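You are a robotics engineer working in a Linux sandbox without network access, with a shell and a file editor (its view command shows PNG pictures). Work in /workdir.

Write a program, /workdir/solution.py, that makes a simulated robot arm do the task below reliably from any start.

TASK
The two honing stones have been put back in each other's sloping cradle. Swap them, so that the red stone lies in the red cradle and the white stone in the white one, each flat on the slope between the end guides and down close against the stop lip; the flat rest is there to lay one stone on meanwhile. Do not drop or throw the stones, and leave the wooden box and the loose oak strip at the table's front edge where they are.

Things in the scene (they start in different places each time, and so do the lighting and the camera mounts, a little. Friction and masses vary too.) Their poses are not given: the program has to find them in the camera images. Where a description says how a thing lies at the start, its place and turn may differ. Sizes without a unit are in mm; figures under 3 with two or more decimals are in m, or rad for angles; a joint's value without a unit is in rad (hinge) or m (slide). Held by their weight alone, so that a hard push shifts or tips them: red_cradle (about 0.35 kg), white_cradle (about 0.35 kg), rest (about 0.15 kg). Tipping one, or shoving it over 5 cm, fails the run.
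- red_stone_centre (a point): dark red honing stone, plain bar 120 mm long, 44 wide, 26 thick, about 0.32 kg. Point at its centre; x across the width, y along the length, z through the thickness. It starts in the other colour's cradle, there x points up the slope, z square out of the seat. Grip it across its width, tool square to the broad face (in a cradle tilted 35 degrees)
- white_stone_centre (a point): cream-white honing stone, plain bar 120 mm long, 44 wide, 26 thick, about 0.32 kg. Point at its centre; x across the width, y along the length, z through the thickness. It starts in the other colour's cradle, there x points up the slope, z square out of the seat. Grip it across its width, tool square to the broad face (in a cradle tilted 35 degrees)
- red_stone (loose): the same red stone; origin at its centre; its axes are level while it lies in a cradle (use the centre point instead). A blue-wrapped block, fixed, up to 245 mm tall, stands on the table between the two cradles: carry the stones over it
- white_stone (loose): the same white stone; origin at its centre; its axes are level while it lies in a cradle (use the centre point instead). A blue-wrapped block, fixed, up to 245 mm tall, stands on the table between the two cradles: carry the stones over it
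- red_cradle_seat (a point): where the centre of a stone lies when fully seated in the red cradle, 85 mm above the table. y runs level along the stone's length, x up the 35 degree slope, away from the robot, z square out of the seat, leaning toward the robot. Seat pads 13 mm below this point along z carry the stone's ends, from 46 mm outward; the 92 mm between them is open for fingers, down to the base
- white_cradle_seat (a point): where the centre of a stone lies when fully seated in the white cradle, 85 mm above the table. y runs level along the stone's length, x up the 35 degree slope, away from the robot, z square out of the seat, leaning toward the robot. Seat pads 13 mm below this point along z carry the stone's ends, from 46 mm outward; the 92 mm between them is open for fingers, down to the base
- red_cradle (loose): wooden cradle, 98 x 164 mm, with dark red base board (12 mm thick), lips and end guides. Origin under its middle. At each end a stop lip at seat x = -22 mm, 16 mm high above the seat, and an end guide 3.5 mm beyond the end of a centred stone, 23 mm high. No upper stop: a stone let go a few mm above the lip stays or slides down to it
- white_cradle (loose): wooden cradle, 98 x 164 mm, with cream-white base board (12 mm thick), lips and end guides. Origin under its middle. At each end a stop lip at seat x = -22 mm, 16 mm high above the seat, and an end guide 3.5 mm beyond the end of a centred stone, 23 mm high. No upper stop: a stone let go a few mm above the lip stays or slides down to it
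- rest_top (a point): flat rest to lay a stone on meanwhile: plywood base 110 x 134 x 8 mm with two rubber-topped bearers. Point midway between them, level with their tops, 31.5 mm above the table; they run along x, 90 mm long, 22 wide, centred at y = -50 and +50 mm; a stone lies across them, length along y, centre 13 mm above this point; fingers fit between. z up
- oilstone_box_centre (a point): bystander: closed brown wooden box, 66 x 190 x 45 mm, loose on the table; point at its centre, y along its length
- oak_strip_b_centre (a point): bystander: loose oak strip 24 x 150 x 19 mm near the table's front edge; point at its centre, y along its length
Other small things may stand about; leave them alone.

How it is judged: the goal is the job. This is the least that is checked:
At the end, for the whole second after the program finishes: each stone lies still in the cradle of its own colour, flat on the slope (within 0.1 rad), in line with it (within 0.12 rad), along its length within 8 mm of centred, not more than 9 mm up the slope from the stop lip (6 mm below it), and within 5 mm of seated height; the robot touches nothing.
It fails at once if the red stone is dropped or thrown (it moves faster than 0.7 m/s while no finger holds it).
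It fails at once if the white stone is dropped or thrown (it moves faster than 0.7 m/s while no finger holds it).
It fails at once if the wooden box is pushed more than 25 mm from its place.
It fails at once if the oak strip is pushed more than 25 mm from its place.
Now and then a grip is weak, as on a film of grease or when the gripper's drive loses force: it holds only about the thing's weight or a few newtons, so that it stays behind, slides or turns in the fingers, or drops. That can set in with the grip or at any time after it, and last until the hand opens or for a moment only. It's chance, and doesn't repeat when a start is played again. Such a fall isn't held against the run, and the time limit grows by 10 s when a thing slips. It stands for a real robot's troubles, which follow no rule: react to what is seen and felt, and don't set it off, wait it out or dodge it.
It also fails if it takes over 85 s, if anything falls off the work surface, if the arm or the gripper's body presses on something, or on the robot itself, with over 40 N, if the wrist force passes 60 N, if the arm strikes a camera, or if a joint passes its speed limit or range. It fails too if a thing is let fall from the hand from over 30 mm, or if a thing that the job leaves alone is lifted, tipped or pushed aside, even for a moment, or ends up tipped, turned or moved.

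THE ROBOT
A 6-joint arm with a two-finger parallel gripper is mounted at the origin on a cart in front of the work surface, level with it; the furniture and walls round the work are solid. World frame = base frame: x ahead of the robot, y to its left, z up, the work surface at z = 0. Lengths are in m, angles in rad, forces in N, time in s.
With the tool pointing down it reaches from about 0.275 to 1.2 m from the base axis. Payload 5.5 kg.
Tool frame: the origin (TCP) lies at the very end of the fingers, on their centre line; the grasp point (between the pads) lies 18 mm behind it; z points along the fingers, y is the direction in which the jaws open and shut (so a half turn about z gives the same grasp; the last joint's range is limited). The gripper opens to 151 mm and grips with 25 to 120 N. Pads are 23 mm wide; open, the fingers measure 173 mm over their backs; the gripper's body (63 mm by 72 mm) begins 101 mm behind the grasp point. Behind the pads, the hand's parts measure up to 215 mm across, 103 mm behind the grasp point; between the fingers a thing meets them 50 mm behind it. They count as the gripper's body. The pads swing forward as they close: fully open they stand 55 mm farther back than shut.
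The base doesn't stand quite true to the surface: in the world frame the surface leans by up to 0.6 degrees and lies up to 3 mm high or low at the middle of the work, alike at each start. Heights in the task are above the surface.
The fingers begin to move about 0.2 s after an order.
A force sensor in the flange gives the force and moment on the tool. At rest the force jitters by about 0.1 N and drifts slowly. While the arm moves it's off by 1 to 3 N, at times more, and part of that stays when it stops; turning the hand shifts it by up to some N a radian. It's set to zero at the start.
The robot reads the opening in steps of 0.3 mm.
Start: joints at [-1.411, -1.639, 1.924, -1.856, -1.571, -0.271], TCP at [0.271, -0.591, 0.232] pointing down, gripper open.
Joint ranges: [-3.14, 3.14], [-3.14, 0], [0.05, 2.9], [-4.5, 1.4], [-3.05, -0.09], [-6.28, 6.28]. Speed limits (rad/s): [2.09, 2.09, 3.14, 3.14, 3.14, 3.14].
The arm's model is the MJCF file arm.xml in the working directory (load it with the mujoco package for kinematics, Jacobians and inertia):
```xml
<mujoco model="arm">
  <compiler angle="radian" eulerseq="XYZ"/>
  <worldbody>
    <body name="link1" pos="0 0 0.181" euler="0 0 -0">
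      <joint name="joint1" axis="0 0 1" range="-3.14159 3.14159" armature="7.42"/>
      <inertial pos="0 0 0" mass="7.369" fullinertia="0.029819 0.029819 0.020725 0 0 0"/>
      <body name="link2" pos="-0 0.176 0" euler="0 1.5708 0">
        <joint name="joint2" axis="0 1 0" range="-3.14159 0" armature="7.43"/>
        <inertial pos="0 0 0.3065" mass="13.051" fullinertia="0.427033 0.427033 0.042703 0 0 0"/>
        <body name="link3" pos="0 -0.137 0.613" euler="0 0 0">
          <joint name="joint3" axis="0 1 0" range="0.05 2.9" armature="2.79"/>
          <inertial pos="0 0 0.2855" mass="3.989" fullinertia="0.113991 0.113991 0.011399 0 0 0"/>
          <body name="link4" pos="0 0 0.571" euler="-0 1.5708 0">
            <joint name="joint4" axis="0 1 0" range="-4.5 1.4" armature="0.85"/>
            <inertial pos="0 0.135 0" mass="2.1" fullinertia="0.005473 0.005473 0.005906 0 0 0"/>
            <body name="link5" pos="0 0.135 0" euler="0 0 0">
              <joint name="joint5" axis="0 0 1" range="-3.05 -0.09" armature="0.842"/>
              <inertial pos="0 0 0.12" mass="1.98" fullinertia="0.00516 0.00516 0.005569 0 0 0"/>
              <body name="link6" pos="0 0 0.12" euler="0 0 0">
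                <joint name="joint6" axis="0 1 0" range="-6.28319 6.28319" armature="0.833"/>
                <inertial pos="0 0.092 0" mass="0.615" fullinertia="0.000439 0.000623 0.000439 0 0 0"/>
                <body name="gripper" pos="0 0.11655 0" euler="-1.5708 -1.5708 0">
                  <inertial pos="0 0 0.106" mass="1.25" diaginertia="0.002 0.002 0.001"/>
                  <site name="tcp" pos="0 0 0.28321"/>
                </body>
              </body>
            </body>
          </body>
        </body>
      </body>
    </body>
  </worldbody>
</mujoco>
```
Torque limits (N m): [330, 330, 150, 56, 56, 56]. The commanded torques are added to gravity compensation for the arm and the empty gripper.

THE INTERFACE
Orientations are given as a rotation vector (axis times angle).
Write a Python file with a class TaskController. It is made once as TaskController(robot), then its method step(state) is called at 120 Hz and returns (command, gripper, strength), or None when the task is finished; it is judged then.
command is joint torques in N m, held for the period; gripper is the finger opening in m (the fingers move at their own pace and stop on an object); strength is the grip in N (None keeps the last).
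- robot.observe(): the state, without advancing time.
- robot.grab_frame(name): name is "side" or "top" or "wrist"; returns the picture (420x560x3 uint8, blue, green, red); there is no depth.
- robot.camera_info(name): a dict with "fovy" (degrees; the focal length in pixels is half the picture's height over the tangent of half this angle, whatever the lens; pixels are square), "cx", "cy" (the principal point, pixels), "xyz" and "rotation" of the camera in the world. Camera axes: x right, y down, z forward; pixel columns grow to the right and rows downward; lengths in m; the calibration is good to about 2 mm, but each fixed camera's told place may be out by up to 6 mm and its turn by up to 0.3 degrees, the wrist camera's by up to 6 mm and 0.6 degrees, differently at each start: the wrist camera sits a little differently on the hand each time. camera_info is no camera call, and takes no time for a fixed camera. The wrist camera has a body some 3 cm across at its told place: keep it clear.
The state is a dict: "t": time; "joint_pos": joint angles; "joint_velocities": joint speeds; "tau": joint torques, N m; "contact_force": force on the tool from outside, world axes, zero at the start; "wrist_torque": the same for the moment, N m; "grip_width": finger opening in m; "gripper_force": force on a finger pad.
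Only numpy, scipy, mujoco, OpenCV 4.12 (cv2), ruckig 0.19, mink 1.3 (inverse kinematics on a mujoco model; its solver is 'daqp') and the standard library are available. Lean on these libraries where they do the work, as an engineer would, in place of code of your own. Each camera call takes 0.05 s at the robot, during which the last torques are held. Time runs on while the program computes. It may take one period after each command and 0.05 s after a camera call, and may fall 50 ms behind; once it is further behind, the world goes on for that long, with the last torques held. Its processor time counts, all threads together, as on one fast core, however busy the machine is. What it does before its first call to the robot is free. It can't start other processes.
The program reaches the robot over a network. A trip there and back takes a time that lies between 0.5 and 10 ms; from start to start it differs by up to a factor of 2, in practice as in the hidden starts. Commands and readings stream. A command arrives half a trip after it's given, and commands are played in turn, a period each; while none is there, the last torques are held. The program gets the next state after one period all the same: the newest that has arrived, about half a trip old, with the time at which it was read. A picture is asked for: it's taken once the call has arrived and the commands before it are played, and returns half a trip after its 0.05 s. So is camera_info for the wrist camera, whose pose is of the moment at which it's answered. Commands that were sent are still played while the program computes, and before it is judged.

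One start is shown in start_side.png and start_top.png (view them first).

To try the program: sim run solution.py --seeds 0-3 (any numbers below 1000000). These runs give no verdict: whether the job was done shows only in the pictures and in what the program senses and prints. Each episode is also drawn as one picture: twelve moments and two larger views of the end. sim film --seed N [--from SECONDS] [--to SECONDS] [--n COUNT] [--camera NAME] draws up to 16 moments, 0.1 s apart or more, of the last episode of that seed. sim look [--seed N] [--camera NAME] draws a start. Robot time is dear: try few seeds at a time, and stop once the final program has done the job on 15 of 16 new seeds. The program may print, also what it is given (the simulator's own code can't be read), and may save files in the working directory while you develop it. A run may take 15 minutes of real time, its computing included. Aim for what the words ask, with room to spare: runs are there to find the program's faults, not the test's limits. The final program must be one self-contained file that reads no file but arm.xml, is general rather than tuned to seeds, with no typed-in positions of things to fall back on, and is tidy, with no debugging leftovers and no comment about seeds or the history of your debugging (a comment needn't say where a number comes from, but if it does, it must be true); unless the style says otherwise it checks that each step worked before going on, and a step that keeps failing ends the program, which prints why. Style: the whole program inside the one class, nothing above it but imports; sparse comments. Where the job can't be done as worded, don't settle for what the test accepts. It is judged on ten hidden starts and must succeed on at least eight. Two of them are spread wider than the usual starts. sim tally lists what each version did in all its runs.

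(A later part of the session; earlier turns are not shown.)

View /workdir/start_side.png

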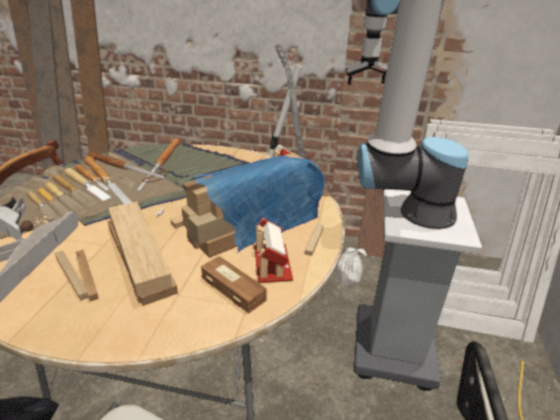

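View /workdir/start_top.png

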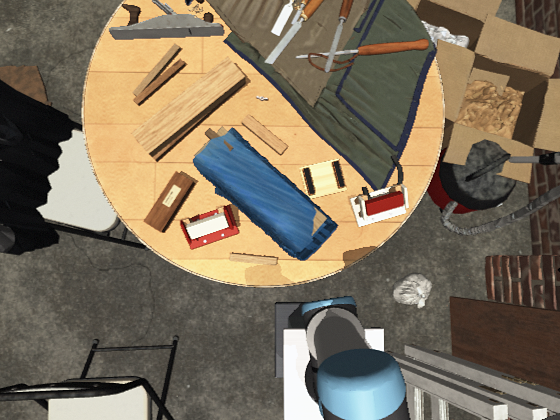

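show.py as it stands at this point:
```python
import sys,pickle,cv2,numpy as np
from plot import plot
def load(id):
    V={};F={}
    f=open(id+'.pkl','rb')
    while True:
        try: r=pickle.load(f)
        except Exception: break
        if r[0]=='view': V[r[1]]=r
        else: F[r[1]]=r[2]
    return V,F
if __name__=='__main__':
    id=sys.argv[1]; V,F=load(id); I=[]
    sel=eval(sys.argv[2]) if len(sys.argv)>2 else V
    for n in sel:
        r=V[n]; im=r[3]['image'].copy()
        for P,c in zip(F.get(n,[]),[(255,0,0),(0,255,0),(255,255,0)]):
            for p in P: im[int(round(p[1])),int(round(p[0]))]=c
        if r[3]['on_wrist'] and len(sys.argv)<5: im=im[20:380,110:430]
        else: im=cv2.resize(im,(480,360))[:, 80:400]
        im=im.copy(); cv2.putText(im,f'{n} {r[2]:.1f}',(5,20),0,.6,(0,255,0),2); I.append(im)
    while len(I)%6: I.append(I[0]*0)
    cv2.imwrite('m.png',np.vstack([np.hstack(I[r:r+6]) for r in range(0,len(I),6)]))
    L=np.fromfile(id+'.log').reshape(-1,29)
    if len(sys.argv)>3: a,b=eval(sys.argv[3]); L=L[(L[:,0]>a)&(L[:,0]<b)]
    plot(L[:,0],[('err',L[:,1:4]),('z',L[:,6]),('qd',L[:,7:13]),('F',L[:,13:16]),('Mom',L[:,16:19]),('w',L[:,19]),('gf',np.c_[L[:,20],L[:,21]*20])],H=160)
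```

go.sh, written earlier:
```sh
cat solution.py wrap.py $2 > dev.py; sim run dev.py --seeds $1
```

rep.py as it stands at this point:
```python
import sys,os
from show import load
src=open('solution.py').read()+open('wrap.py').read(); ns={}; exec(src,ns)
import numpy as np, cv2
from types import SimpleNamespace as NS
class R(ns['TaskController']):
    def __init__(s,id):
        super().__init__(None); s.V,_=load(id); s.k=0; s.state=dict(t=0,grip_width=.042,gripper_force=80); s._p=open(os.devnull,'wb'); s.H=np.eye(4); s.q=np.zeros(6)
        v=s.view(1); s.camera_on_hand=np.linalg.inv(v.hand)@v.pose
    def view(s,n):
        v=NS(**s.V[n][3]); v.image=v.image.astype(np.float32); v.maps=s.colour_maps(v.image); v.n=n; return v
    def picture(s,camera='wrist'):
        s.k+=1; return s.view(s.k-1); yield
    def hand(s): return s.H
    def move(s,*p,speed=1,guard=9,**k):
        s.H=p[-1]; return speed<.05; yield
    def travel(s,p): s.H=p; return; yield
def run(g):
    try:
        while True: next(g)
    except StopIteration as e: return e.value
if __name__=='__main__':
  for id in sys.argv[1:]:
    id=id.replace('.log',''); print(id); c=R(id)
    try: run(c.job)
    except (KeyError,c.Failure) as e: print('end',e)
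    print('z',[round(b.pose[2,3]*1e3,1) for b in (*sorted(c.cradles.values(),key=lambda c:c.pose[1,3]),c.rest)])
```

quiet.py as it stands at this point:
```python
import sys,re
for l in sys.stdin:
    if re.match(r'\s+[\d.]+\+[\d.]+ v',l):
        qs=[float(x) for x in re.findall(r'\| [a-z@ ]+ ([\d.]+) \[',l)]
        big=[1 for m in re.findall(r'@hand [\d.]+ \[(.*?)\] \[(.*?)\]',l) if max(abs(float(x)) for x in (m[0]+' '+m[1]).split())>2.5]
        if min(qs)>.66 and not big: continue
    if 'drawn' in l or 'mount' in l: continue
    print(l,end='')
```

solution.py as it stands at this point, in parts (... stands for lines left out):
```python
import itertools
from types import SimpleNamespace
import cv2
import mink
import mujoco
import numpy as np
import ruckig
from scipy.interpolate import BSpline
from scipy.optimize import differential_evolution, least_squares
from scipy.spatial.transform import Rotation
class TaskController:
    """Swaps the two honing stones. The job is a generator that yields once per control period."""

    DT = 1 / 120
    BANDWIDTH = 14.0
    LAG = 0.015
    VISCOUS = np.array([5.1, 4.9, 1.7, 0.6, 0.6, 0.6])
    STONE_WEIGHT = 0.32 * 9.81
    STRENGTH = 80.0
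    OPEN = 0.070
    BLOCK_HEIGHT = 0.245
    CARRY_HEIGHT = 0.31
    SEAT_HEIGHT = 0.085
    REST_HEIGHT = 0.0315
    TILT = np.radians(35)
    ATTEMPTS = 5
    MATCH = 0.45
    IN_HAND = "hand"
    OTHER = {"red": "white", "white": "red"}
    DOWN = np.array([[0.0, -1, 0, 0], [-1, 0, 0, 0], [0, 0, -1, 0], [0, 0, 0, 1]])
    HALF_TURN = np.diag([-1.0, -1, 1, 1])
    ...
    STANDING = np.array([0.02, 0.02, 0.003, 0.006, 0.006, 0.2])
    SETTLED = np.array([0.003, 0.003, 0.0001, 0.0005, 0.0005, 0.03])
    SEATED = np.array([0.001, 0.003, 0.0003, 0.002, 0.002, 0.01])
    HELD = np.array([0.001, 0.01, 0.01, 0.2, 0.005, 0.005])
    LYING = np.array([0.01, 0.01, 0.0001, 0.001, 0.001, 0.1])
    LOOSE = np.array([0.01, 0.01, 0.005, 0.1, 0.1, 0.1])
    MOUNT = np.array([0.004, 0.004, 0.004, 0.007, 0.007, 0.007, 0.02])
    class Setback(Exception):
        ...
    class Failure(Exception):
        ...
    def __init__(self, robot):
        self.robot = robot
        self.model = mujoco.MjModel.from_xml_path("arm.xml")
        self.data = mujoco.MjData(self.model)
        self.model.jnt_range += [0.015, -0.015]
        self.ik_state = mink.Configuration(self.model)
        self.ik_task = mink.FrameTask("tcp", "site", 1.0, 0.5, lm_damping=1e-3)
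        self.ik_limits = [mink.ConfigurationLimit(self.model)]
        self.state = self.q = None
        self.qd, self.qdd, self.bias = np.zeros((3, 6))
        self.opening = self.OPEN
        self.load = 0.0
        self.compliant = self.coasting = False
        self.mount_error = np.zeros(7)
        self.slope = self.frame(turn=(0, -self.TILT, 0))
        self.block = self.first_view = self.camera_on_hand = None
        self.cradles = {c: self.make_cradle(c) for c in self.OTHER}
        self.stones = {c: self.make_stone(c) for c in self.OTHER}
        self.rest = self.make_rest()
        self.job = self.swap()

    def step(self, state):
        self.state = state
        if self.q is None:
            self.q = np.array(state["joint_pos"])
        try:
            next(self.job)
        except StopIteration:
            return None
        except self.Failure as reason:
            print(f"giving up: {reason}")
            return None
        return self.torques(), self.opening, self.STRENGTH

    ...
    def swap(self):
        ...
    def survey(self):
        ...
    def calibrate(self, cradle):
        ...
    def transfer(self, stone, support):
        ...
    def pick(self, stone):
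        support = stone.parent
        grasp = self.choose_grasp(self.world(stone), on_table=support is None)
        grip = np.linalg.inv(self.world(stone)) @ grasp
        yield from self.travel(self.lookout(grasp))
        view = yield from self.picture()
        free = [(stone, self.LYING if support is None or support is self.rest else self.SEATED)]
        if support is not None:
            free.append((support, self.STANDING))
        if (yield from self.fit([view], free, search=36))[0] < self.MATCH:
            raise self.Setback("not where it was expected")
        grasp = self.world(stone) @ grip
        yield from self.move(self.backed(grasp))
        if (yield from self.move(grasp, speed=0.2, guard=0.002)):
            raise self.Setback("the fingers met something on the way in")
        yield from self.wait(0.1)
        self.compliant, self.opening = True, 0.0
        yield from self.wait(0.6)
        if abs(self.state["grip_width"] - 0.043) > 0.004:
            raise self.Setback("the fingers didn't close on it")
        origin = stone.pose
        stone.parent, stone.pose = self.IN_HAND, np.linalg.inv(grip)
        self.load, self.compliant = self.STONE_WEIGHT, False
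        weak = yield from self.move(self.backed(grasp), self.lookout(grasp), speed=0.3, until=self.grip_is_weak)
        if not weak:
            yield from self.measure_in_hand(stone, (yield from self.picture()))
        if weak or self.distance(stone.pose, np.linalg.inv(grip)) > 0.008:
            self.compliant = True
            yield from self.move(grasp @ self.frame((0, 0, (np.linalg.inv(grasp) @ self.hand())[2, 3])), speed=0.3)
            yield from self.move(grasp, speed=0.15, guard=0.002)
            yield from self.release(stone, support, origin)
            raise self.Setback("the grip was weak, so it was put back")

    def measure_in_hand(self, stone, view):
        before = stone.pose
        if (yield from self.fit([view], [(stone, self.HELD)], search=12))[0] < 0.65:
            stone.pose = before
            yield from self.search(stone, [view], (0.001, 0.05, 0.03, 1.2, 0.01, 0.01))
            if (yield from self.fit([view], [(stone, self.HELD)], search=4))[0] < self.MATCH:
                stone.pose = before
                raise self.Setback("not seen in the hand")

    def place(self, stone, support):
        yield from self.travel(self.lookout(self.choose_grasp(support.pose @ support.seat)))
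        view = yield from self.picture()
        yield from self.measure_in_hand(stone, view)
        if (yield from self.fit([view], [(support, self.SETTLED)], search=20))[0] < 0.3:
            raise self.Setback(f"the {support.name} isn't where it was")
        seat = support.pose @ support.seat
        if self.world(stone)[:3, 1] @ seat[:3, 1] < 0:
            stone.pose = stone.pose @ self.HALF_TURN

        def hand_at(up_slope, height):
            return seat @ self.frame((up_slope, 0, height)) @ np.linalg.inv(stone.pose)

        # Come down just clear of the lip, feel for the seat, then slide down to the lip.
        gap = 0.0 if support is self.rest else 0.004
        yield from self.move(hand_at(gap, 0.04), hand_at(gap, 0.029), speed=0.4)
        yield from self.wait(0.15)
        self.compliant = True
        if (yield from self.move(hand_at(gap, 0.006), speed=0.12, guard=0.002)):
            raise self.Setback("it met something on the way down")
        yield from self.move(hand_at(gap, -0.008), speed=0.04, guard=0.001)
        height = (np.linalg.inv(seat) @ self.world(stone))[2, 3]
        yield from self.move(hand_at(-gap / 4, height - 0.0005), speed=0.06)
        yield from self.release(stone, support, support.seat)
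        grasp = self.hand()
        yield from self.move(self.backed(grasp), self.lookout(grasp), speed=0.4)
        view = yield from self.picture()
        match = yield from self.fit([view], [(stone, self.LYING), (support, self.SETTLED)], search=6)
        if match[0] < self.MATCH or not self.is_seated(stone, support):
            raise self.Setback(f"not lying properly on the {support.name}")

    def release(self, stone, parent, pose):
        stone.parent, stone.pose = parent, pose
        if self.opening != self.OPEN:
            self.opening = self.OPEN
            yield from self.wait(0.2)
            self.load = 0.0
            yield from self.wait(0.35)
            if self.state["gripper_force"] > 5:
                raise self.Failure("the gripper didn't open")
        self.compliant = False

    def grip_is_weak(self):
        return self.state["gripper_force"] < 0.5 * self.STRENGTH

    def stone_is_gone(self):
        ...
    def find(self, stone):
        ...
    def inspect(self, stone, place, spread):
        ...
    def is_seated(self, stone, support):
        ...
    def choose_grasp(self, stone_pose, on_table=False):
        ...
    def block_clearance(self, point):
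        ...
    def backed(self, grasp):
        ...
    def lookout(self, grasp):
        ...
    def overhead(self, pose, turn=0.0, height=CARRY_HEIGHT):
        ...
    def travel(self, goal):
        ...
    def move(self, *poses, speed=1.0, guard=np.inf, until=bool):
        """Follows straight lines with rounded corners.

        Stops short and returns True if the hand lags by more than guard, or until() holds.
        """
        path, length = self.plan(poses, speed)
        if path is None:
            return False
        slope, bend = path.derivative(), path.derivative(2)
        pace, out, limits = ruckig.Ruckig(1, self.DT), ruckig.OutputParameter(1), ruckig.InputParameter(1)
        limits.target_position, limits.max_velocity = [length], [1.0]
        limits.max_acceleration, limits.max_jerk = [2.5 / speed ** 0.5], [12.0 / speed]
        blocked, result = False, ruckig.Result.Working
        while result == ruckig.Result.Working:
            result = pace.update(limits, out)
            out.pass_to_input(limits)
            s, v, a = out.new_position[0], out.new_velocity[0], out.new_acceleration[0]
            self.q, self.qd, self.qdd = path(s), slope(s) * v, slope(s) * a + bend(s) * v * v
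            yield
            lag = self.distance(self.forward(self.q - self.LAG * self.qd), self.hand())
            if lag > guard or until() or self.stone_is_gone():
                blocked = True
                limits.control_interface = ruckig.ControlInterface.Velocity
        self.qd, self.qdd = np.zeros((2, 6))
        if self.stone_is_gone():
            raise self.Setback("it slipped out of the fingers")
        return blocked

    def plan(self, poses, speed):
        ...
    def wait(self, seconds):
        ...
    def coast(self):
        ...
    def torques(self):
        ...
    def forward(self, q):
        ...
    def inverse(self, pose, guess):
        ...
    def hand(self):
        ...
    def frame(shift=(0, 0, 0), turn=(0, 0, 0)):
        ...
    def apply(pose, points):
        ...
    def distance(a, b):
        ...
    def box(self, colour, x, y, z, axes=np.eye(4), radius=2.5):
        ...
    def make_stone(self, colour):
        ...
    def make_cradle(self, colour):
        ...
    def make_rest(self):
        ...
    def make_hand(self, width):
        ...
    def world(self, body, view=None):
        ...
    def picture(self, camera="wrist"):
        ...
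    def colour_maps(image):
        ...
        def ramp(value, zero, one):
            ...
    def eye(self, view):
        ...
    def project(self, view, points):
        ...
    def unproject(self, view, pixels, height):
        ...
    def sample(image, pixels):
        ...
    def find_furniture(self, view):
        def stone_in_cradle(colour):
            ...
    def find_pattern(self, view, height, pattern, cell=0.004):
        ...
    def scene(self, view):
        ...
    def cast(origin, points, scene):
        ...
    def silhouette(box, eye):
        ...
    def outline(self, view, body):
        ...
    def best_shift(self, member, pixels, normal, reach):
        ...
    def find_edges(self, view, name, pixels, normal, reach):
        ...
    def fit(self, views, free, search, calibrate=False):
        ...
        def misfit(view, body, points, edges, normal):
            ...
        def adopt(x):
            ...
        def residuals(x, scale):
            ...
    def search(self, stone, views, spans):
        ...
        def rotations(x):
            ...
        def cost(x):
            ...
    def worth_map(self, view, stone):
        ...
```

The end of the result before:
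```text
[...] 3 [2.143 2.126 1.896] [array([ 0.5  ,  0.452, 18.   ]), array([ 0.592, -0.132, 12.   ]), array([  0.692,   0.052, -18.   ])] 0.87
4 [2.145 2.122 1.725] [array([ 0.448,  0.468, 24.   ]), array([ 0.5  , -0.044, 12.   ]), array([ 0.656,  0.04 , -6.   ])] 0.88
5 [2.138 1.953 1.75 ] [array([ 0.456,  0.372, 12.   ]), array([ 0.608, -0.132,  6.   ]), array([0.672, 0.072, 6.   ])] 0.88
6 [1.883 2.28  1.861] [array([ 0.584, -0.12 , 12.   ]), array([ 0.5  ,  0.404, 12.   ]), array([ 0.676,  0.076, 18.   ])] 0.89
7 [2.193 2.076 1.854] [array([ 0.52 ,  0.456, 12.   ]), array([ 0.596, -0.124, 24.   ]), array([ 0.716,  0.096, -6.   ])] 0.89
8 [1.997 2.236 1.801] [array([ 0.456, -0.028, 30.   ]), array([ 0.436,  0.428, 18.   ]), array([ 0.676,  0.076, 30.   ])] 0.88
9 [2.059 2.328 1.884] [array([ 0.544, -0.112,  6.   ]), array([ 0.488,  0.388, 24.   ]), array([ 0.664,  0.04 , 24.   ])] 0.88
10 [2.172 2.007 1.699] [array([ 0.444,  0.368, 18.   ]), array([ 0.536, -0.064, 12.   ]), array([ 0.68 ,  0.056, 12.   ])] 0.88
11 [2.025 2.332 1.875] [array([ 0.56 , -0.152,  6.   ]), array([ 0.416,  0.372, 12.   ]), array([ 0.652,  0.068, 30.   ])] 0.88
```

```bash
cd /workdir; python - <<'E'
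s=open('rep.py').read()
s=s.replace("    def hand(s)","    def wait(s,t): s.state['gripper_force']=0 if s.opening else 80; return; yield\n    def hand(s)")
open('rep.py','w').write(s)
E
python rep.py d/r221*.log d/r22[23]*.log > out2.txt; sed 's/^0.0+/ 0.0+/' out2.txt | python quiet.py | grep -v "^z"
cat > drop.py <<'E'
_B2=TaskController
class TaskController(_B2):
    t0=None; n=0; was=0
    def step(s,st):
        o=super().step(st)
        if o is None: return o
        s.n+= s.load>0 and not s.was; s.was=s.load>0
        if s.t0 is None and s.n==NTH and s.load>0 and COND(s.hand()[:3,3]): s.t0=st['t']; print('forced drop',st['t'],s.hand()[:3,3]*1e3)
        if s.t0 is not None and st['t']<s.t0+.25: o=(o[0],.05,o[2])
        return o
E
(cat drop.py; echo "NTH=2; COND=lambda p: p[1]<.3") > x.py; sh go.sh 0 x.py
```

```text
d/r22131_19390
end 9
d/r22131_19496
both stones are seated in their own cradles
d/r22131_19632
end 13
d/r22131_19858
both stones are seated in their own cradles
d/r22152_19463
end 13
d/r22174_19876
end 13
d/r22292_19360
 0.0+0.00 v14 | white@hand 0.79 [ 0.1 -0.  -2. ] [ 2.8 -0.   0.1]
both stones are seated in their own cradles
d/r22292_19537
both stones are seated in their own cradles
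d/r22292_19874
 0.0+0.00 v6 | white@hand 0.93 [ 0.6 -0.3 -3.1] [-0.5 -0.  -0. ]
 0.0+0.00 v7 | white@hand 1.00 [ 1.  -0.1 -5. ] [ 1.8 -0.1  0.2]
both stones are seated in their own cradles
d/r22292_19928
 0.0+0.00 v14 | red@hand 1.00 [ 0.2 -0.3 -6.3] [ 0.8 -0.   0.2]
 0.0+0.00 v15 | red@hand 1.00 [ 0.2 -0.  -6.2] [ 0.8 -0.   0.2]
both stones are seated in their own cradles
d/r22343_19470
both stones are seated in their own cradles
d/r22344_19530
both stones are seated in their own cradles
d/r22344_19709
both stones are seated in their own cradles
d/r22347_19550
 0.0+0.00 v11 | white cradle 0.61 [ 1.1 -0.4 -0. ] [ 0. -0.  0.]
 0.0+0.00 v12 | white 0.81 [-0.   0.3 -0. ] [-0.   0.  -0.1] | white cradle 0.58 [ 1.7 -0.2  0. ] [ 0.  -0.   0.2]
end 13
seed 0: ran (67.82 s, 1.48 s of it while the program computed)
  peaks (forces smoothed over 0.04 s; joint_speed as a share of its limit): {'wrist_N': 13.63, 'joint_speed': 0.47}
  printed:
    d/r22638_19858
    8.9+0.17 v2 | rest 0.98 [-3.1  3.7  2. ] [ 0.  -0.   2.5]
    9.1+0.17 v3 | red cradle 0.92 [1.6 2.4 2.7] [ 0.3 -0.3  0.3] | white 0.92 [-0.6  1.1  0.2] [-0.  0. -0.]
    9.2+0.33 v4 | red cradle 0.91 [-4.2 -3.  -2.1] [ 0.2  0.1 -0.1] | white 0.96 [-0.   1.2  0.3] [ 0.   0.  -0.1] | rest 0.98 [-2.2 -4.4 -1.6] [-0.   0.  -0.3]
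    mount [-2.3 -4.1  0.6  1.4  8.3  5.  -7.5]
    10.2+0.17 v5 | white 0.99 [-0.   1.2  0.4] [ 0.   0.  -0.2] | red cradle 0.97 [0. 0. 0.] [ 0.1 -0.1  0.1]
    13.9+0.17 v6 | white@hand 0.81 [-0.2 -1.6  0.4] [ 0.1 -0.   0.1]
    16.6+0.17 v7 | white@hand 1.00 [-0.1 -0.4 -1.2] [ 0.2 -0.   0.2]
    16.8+0.17 v7 | rest 1.00 [-0.2 -0.2  0. ] [-0. -0.  0.]
    21.3+0.17 v8 | white 1.00 [-0.1 -0.2 -0. ] [ 0.  -0.   0.4] | rest 0.96 [ 0.9  0.2 -0. ] [-0.  -0.  -0.5]
    25.1+0.17 v9 | red 1.00 [-0.3  1.4 -0.1] [0. 0. 0.] | white cradle 0.96 [-2.7  1.8  4.6] [ 0.5  0.1 -1.5]
    29.4 s, red stone: the grip was weak, so it was put back
    34.0+0.17 v11 | red 1.00 [-0.2  0.9 -3.6] [-5.3 -0.6 -0.5] LOOSE [438.2 397.5  91.3] z[-5.3 -3.3 99.8] y[-37.7  92.6   1.1]
    34.1+0.17 v11 | white cradle 0.99 [12.5  0.5  0. ] [-0.  -0.  -0.1]
    37.9+0.17 v12 | red 1.00 [ 0.3 -0.3 -0. ] [-0.   0.   0.3] LOOSE [438.7 397.3  91.3] z[-5.3 -3.3 99.8] y[-38.1  92.4   1. ]
    41.5+0.17 v13 | red@hand 1.00 [ 0.1  0.1 -9.3] [ 0.4 -0.   0.2]
    46.8+0.17 v14 | red@hand 1.00 [ 0.1  0.1 -9.4] [ 0.6 -0.1  0.2]
    46.9+0.17 v14 | red cradle 0.91 [ 0.9 -0.3 -0. ] [ 0.  -0.  -0.1]
    51.4+0.17 v15 | red 0.89 [-0.2  0.  -0. ] [0. 0. 0.] | red cradle 0.96 [ 0.4 -0.5 -0. ] [ 0.   0.  -0.1]
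    54.1+0.17 v16 | white 1.00 [-0.1 -0.3  0. ] [ 0.  -0.   0.5] | rest 0.98 [ 0.   0.  -0.1] [-0.  -0.1 -0. ]
    57.8+0.17 v17 | white@hand 1.00 [-0.1  0.  -1. ] [ 0.8 -0.   0.1]
    61.6+0.17 v18 | white@hand 0.88 [ 0.  -0.  -0.5] [ 0.4 -0.   0.1]
    61.8+0.17 v18 | white cradle 0.94 [ 0.4  0.  -0. ] [-0. -0.  0.]
    66.3+0.17 v19 | white 0.86 [-0.2  0.4 -0. ] [ 0.   0.  -0.1] | white cradle 0.95 [1.2 0.1 0. ] [ 0.  -0.  -0.1]
    both stones are seated in their own cradles
seed 0 drawn, picture: /workdir/pics/film_21_0.png
1 run
```

```bash
cd /workdir; sim film --seed 0 --from 26.6 --to 30 --n 16 --camera wrist; python show.py d/r22638_19858 "[1]" "26,30.5"; ls -t pics | head -2
```

View /workdir/m2.png

```text
picture: /workdir/pics/part_1_0.png
part_1_0.png
film_21_0.png
```

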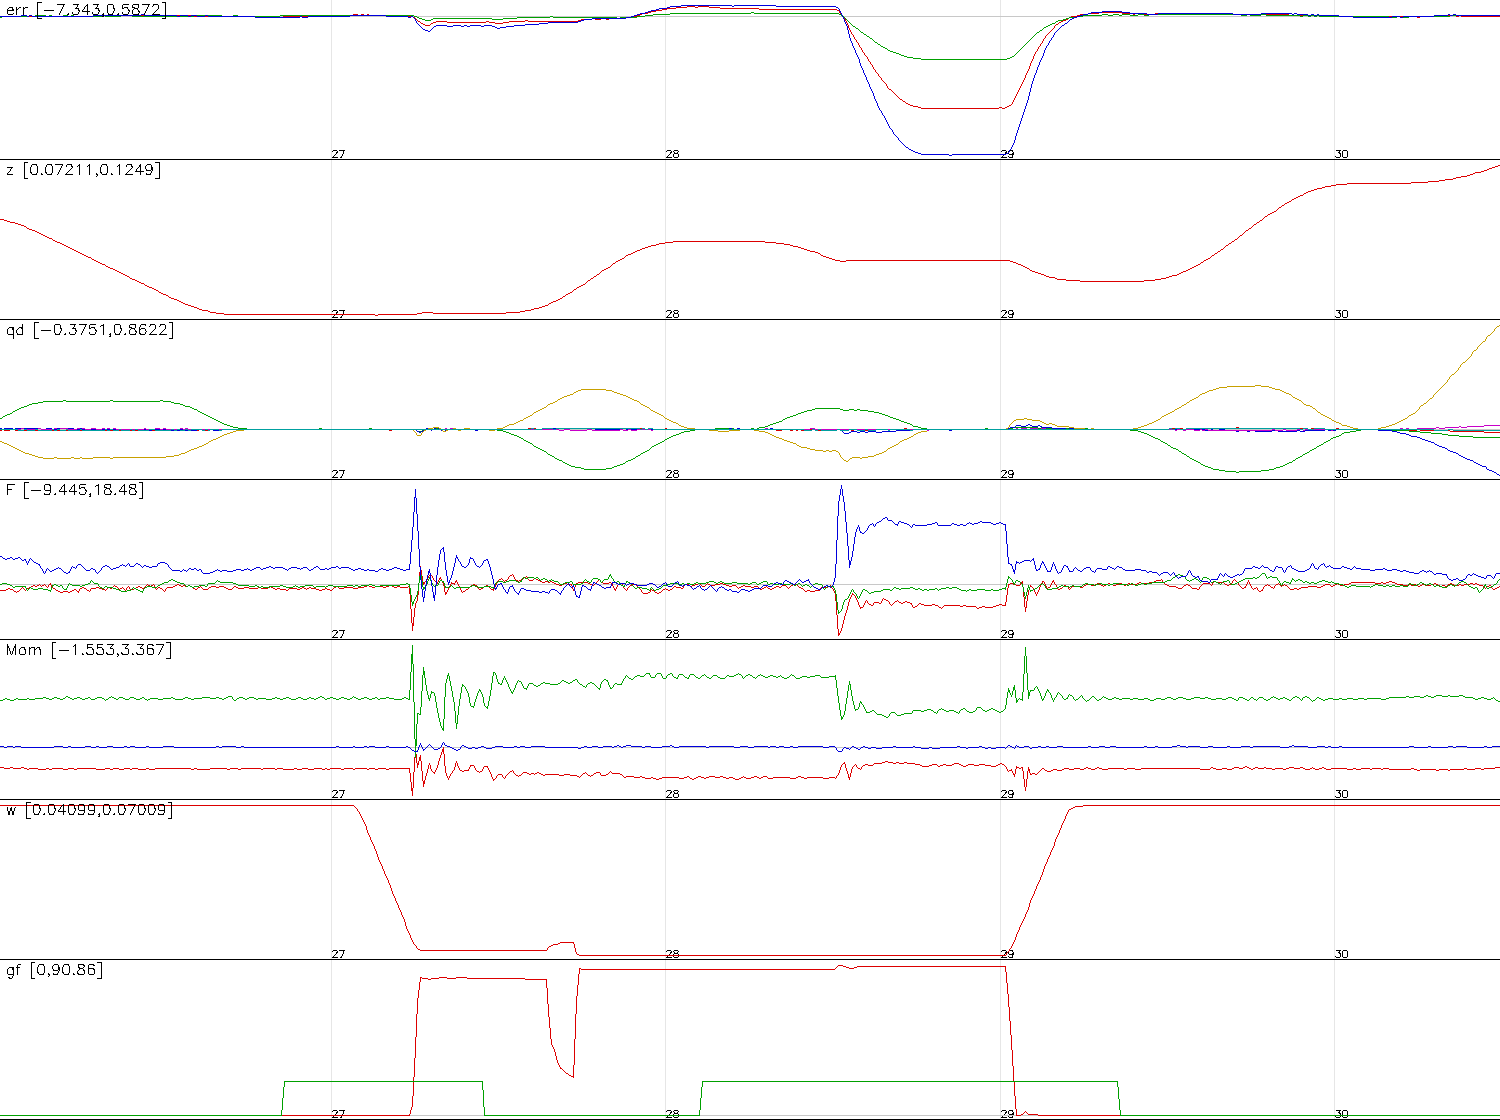

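View /workdir/pics/part_1_0.png

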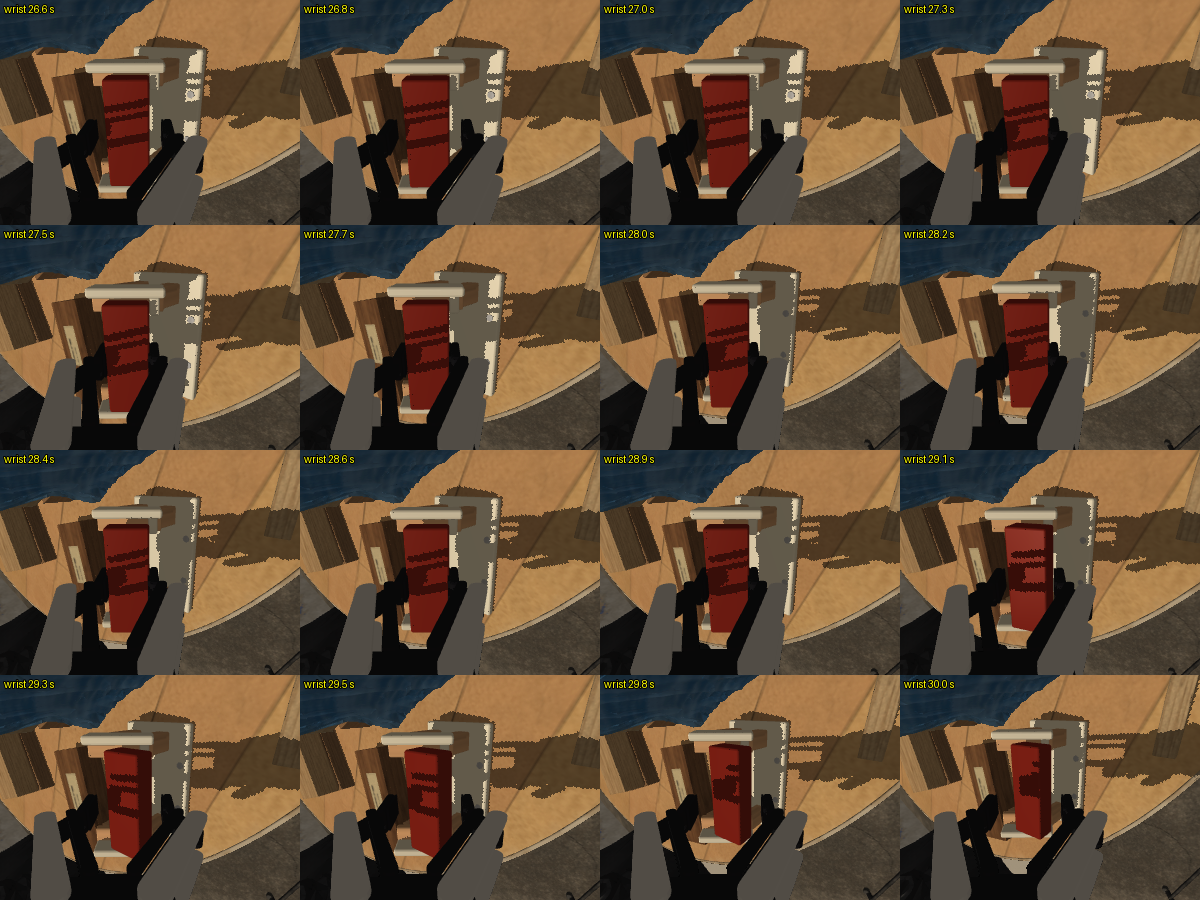

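```bash
cd /workdir; cat > ed.py <<'E'
s=open('solution.py').read()
def rep(a,b):
    global s
    assert s.count(a)>=1,a
    s=s.replace(a,b)
def between(a,b,new):
    global s
    i=s.index(a); j=s.index(b,i); s=s[:i]+new+s[j:]
def save(): open('solution.py','w').write(s)
E
cat > e1.py <<'E'
from ed import *
between("        self.compliant, self.opening = True, 0.0","    def measure_in_hand",'''        self.compliant, self.opening, self.strength = True, 0.0, self.SOFT_GRIP
        yield from self.wait(0.3)
        self.strength = self.FIRM_GRIP
        yield from self.wait(0.4)
        if abs(self.state["grip_width"] - 0.043) > 0.004:
            raise self.Setback("the fingers didn't close on it")
        origin, held = self.world(stone), np.linalg.inv(grip)
        stone.parent, stone.pose = self.IN_HAND, held
        self.load, self.compliant = self.STONE_WEIGHT, False
        yield from self.move(self.backed(grasp), speed=0.25, until=self.grip_is_weak)
        if not self.grip_is_weak():
            yield from self.move(self.backed(grasp), self.lookout(grasp), speed=0.4)
            yield from self.measure_in_hand(stone, (yield from self.picture()))
        if self.grip_is_weak() or self.distance(stone.pose, held) > 0.012:
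            yield from self.set_down(stone, origin, support, expect=False)
            raise self.Setback("the grip was weak, so it was put back")

''')
between("        def hand_at(","        grasp = self.hand()\n",'''        yield from self.set_down(stone, seat, support)
''')
rep("stone.pose = stone.pose @ self.HALF_TURN\n\n","stone.pose = stone.pose @ self.HALF_TURN\n")
rep("    def release(",'''    def set_down(self, stone, seat, support, expect=True):
        """Comes down just clear of any lip, feels for the seat, slides down to the lip and lets go."""
        def hand_at(up_slope, height):
            return seat @ self.frame((up_slope, 0, height)) @ np.linalg.inv(stone.pose)

        def height():
            return (np.linalg.inv(seat) @ self.world(stone))[2, 3]

        gap = 0.0 if support is None or support is self.rest else 0.004
        yield from self.move(hand_at(gap, min(height(), 0.04)), hand_at(gap, min(height(), 0.029)), speed=0.4)
        yield from self.wait(0.15 * expect)
        self.compliant = True
        early = yield from self.move(hand_at(gap, min(height(), 0.006)), speed=0.12, guard=0.0015)
        if early and expect:
            raise self.Setback("it met something on the way down")
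        if not early:
            yield from self.move(hand_at(gap, -0.008), speed=0.04, guard=0.001)
        yield from self.move(hand_at(-gap / 4, height() - 0.0005), speed=0.06)
        yield from self.release(stone, support, seat if support is None else support.seat)

    def release(''')
rep("STRENGTH = 80.0","SOFT_GRIP, FIRM_GRIP = 30.0, 80.0")
rep("self.opening, self.STRENGTH","self.opening, self.strength")
rep("0.5 * self.STRENGTH","0.5 * self.FIRM_GRIP")
rep("        self.opening = self.OPEN\n        self.load = 0.0\n        self.compliant =","        self.opening, self.strength = self.OPEN, self.FIRM_GRIP\n        self.load = 0.0\n        self.compliant =")
between("        blocked, result =","        if self.stone_is_gone():",'''        touched, result = False, ruckig.Result.Working
        while result == ruckig.Result.Working and not touched:
            result = pace.update(limits, out)
            out.pass_to_input(limits)
            s, v, a = out.new_position[0], out.new_velocity[0], out.new_acceleration[0]
            self.q, self.qd, self.qdd = path(s), slope(s) * v, slope(s) * a + bend(s) * v * v
            yield
            touched = self.distance(self.forward(self.q - self.LAG * self.qd), self.hand()) > guard
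            if until() or self.stone_is_gone():
                limits.control_interface = ruckig.ControlInterface.Velocity
        self.qd, self.qdd = np.zeros((2, 6))
''')
rep("        return blocked\n","        return touched\n")
between('        """Follows straight','        path, length','''        """Follows straight lines with rounded corners, and brakes if until() holds.

        If the hand lags by more than guard it has touched something: the move ends and returns True.
        """
''')
save()
E
python e1.py
(cat drop.py; echo "NTH=2; COND=lambda p: p[1]<.3") > x.py; sh go.sh 20 x.py > o1.txt
(cat drop.py; echo "NTH=3; COND=lambda p: p[1]>.17") > x.py; sh go.sh 21 x.py >> o1.txt
(cat drop.py; echo "NTH=1; COND=lambda p: p[2]>.18") > x.py; sh go.sh 22 x.py >> o1.txt
sed -i 's/if min(qs)>.66 and not big/if min(qs)>.66 and not big and "LOOSE" not in l/; s/if .drawn. in l or/if/' quiet.py; python quiet.py < o1.txt
```

```text
seed 20: ran (52.09 s, 2.57 s of it while the program computed)
  peaks (forces smoothed over 0.04 s; joint_speed as a share of its limit): {'wrist_N': 8.0, 'joint_speed': 0.54}
  printed:
    d/r22745_19878
    forced drop 30.6667 [390.  299.2 309.9]
    31.8 s, white stone: it slipped out of the fingers
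    39.0+0.17 v13 | white 0.21 [ 9.2  5.2 -0.3] [-6.6  6.2  4.8] LOOSE [ 417.5 -184.9   50. ] z[79.  60.2 11.4] y[-60.7  74.3  28.3]
    43.0+0.17 v15 | white 0.45 [ 2.3 -6.4  3. ] [-1.3  0.7 -4.8] LOOSE [448.5 245.3  12.6] z[81.9  7.1 56.9] y[ 54.4  21.7 -81. ]
    46.5+0.17 v17 | white 0.10 [ 3.3 -1.9 -3. ] [-0.8  4.9  6.1] LOOSE [332.9 424.  136.4] z[  2.5 -23.3  97.2] y[24.7 94.4 22. ]
    50.6+0.17 v19 | white 0.00 [0. 0. 0.] [-0. -0.  0.] LOOSE [ 500.7 -108.4   33.4] z[81.  18.6 55.6] y[ 27.9  71.2 -64.5]
    giving up: the white stone can't be found
seed 20 drawn, picture: /workdir/pics/film_22_20.png
1 run
seed 21: ran (61.1 s, 1.82 s of it while the program computed)
  peaks (forces smoothed over 0.04 s; joint_speed as a share of its limit): {'wrist_N': 10.38, 'joint_speed': 0.51}
  printed:
    d/r22798_19629
    forced drop 45.475 [571.3 172.  309.9]
    46.6 s, white stone: it slipped out of the fingers
    56.5+0.17 v17 | white 0.06 [1.  2.6 1.7] [-3.4  0.1  5.1] LOOSE [362.7 430.9 141.6] z[49.4 12.  86.1] y[-81.6  40.4  41.2]
    59.6+0.17 v19 | white 0.55 [-4.6  7.6 -2.4] [ 0.2 -1.3 -7. ] LOOSE [518.2 308.8  32. ] z[-65.3  74.4  14.4] y[ 62.1  63.4 -46.2]
    giving up: the white stone has landed on its edge, where it can't be gripped
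seed 21 drawn, picture: /workdir/pics/film_23_21.png
1 run
seed 22: ran (39.78 s, 2.55 s of it while the program computed)
  peaks (forces smoothed over 0.04 s; joint_speed as a share of its limit): {'wrist_N': 6.98, 'joint_speed': 0.5}
  printed:
    d/r22854_19606
    14.6 s, red stone: the grip was weak, so it was put back
    18.8+0.17 v7 | red 0.76 [-0.5  1.5 -2.2] [-4.8  4.5 -0.3] LOOSE [ 533.2 -104.1   87.8] z[-6.8 -4.3 99.7] y[-42.3  90.6   1. ]
    20.5+0.17 v8 | red 0.39 [ 0.1 -1.7  0. ] [0.  0.  1.6] LOOSE [ 534.  -105.6   87.8] z[-6.8 -4.3 99.7] y[-44.7  89.4   0.8]
    20.7 s, red stone: not where it was expected
    24.5+0.17 v10 | red 0.77 [-0.6  1.2 -2.1] [-5.3  4.8 -0.3] LOOSE [ 533.2 -104.1   87.3] z[-6.5 -4.1 99.7] y[-42.5  90.5   0.9]
    26.2+0.17 v11 | red 0.41 [ 0.2 -1.1  0. ] [0.  0.  1.5] LOOSE [ 533.9 -105.    87.3] z[-6.5 -4.1 99.7] y[-44.8  89.4   0.7]
    26.4 s, red stone: not where it was expected
    30.2+0.17 v13 | red 0.76 [-0.5  1.3 -1.6] [-5.5  5.  -0.2] LOOSE [ 533.3 -104.1   87.4] z[-6.9 -3.9 99.7] y[-42.4  90.6   0.6]
    31.9+0.17 v14 | red 0.38 [ 0.1 -1.1  0. ] [0.  0.  1.4] LOOSE [ 533.9 -105.1   87.4] z[-6.9 -3.9 99.7] y[-44.6  89.5   0.4]
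    32.1 s, red stone: not where it was expected
    35.9+0.17 v16 | red 0.77 [-0.5  1.3 -2.2] [-5.3  4.5 -0.4] LOOSE [ 533.2 -104.    87.3] z[-6.9 -4.  99.7] y[-42.4  90.6   0.7]
    37.6+0.17 v17 | red 0.37 [ 0.2 -1.3  0. ] [0.  0.  1.5] LOOSE [ 533.9 -105.1   87.3] z[-6.9 -4.  99.7] y[-44.6  89.5   0.5]
    37.7 s, red stone: not where it was expected
    giving up: the red stone couldn't be put on the rest
seed 22 drawn, picture: /workdir/pics/film_24_22.png
1 run
```

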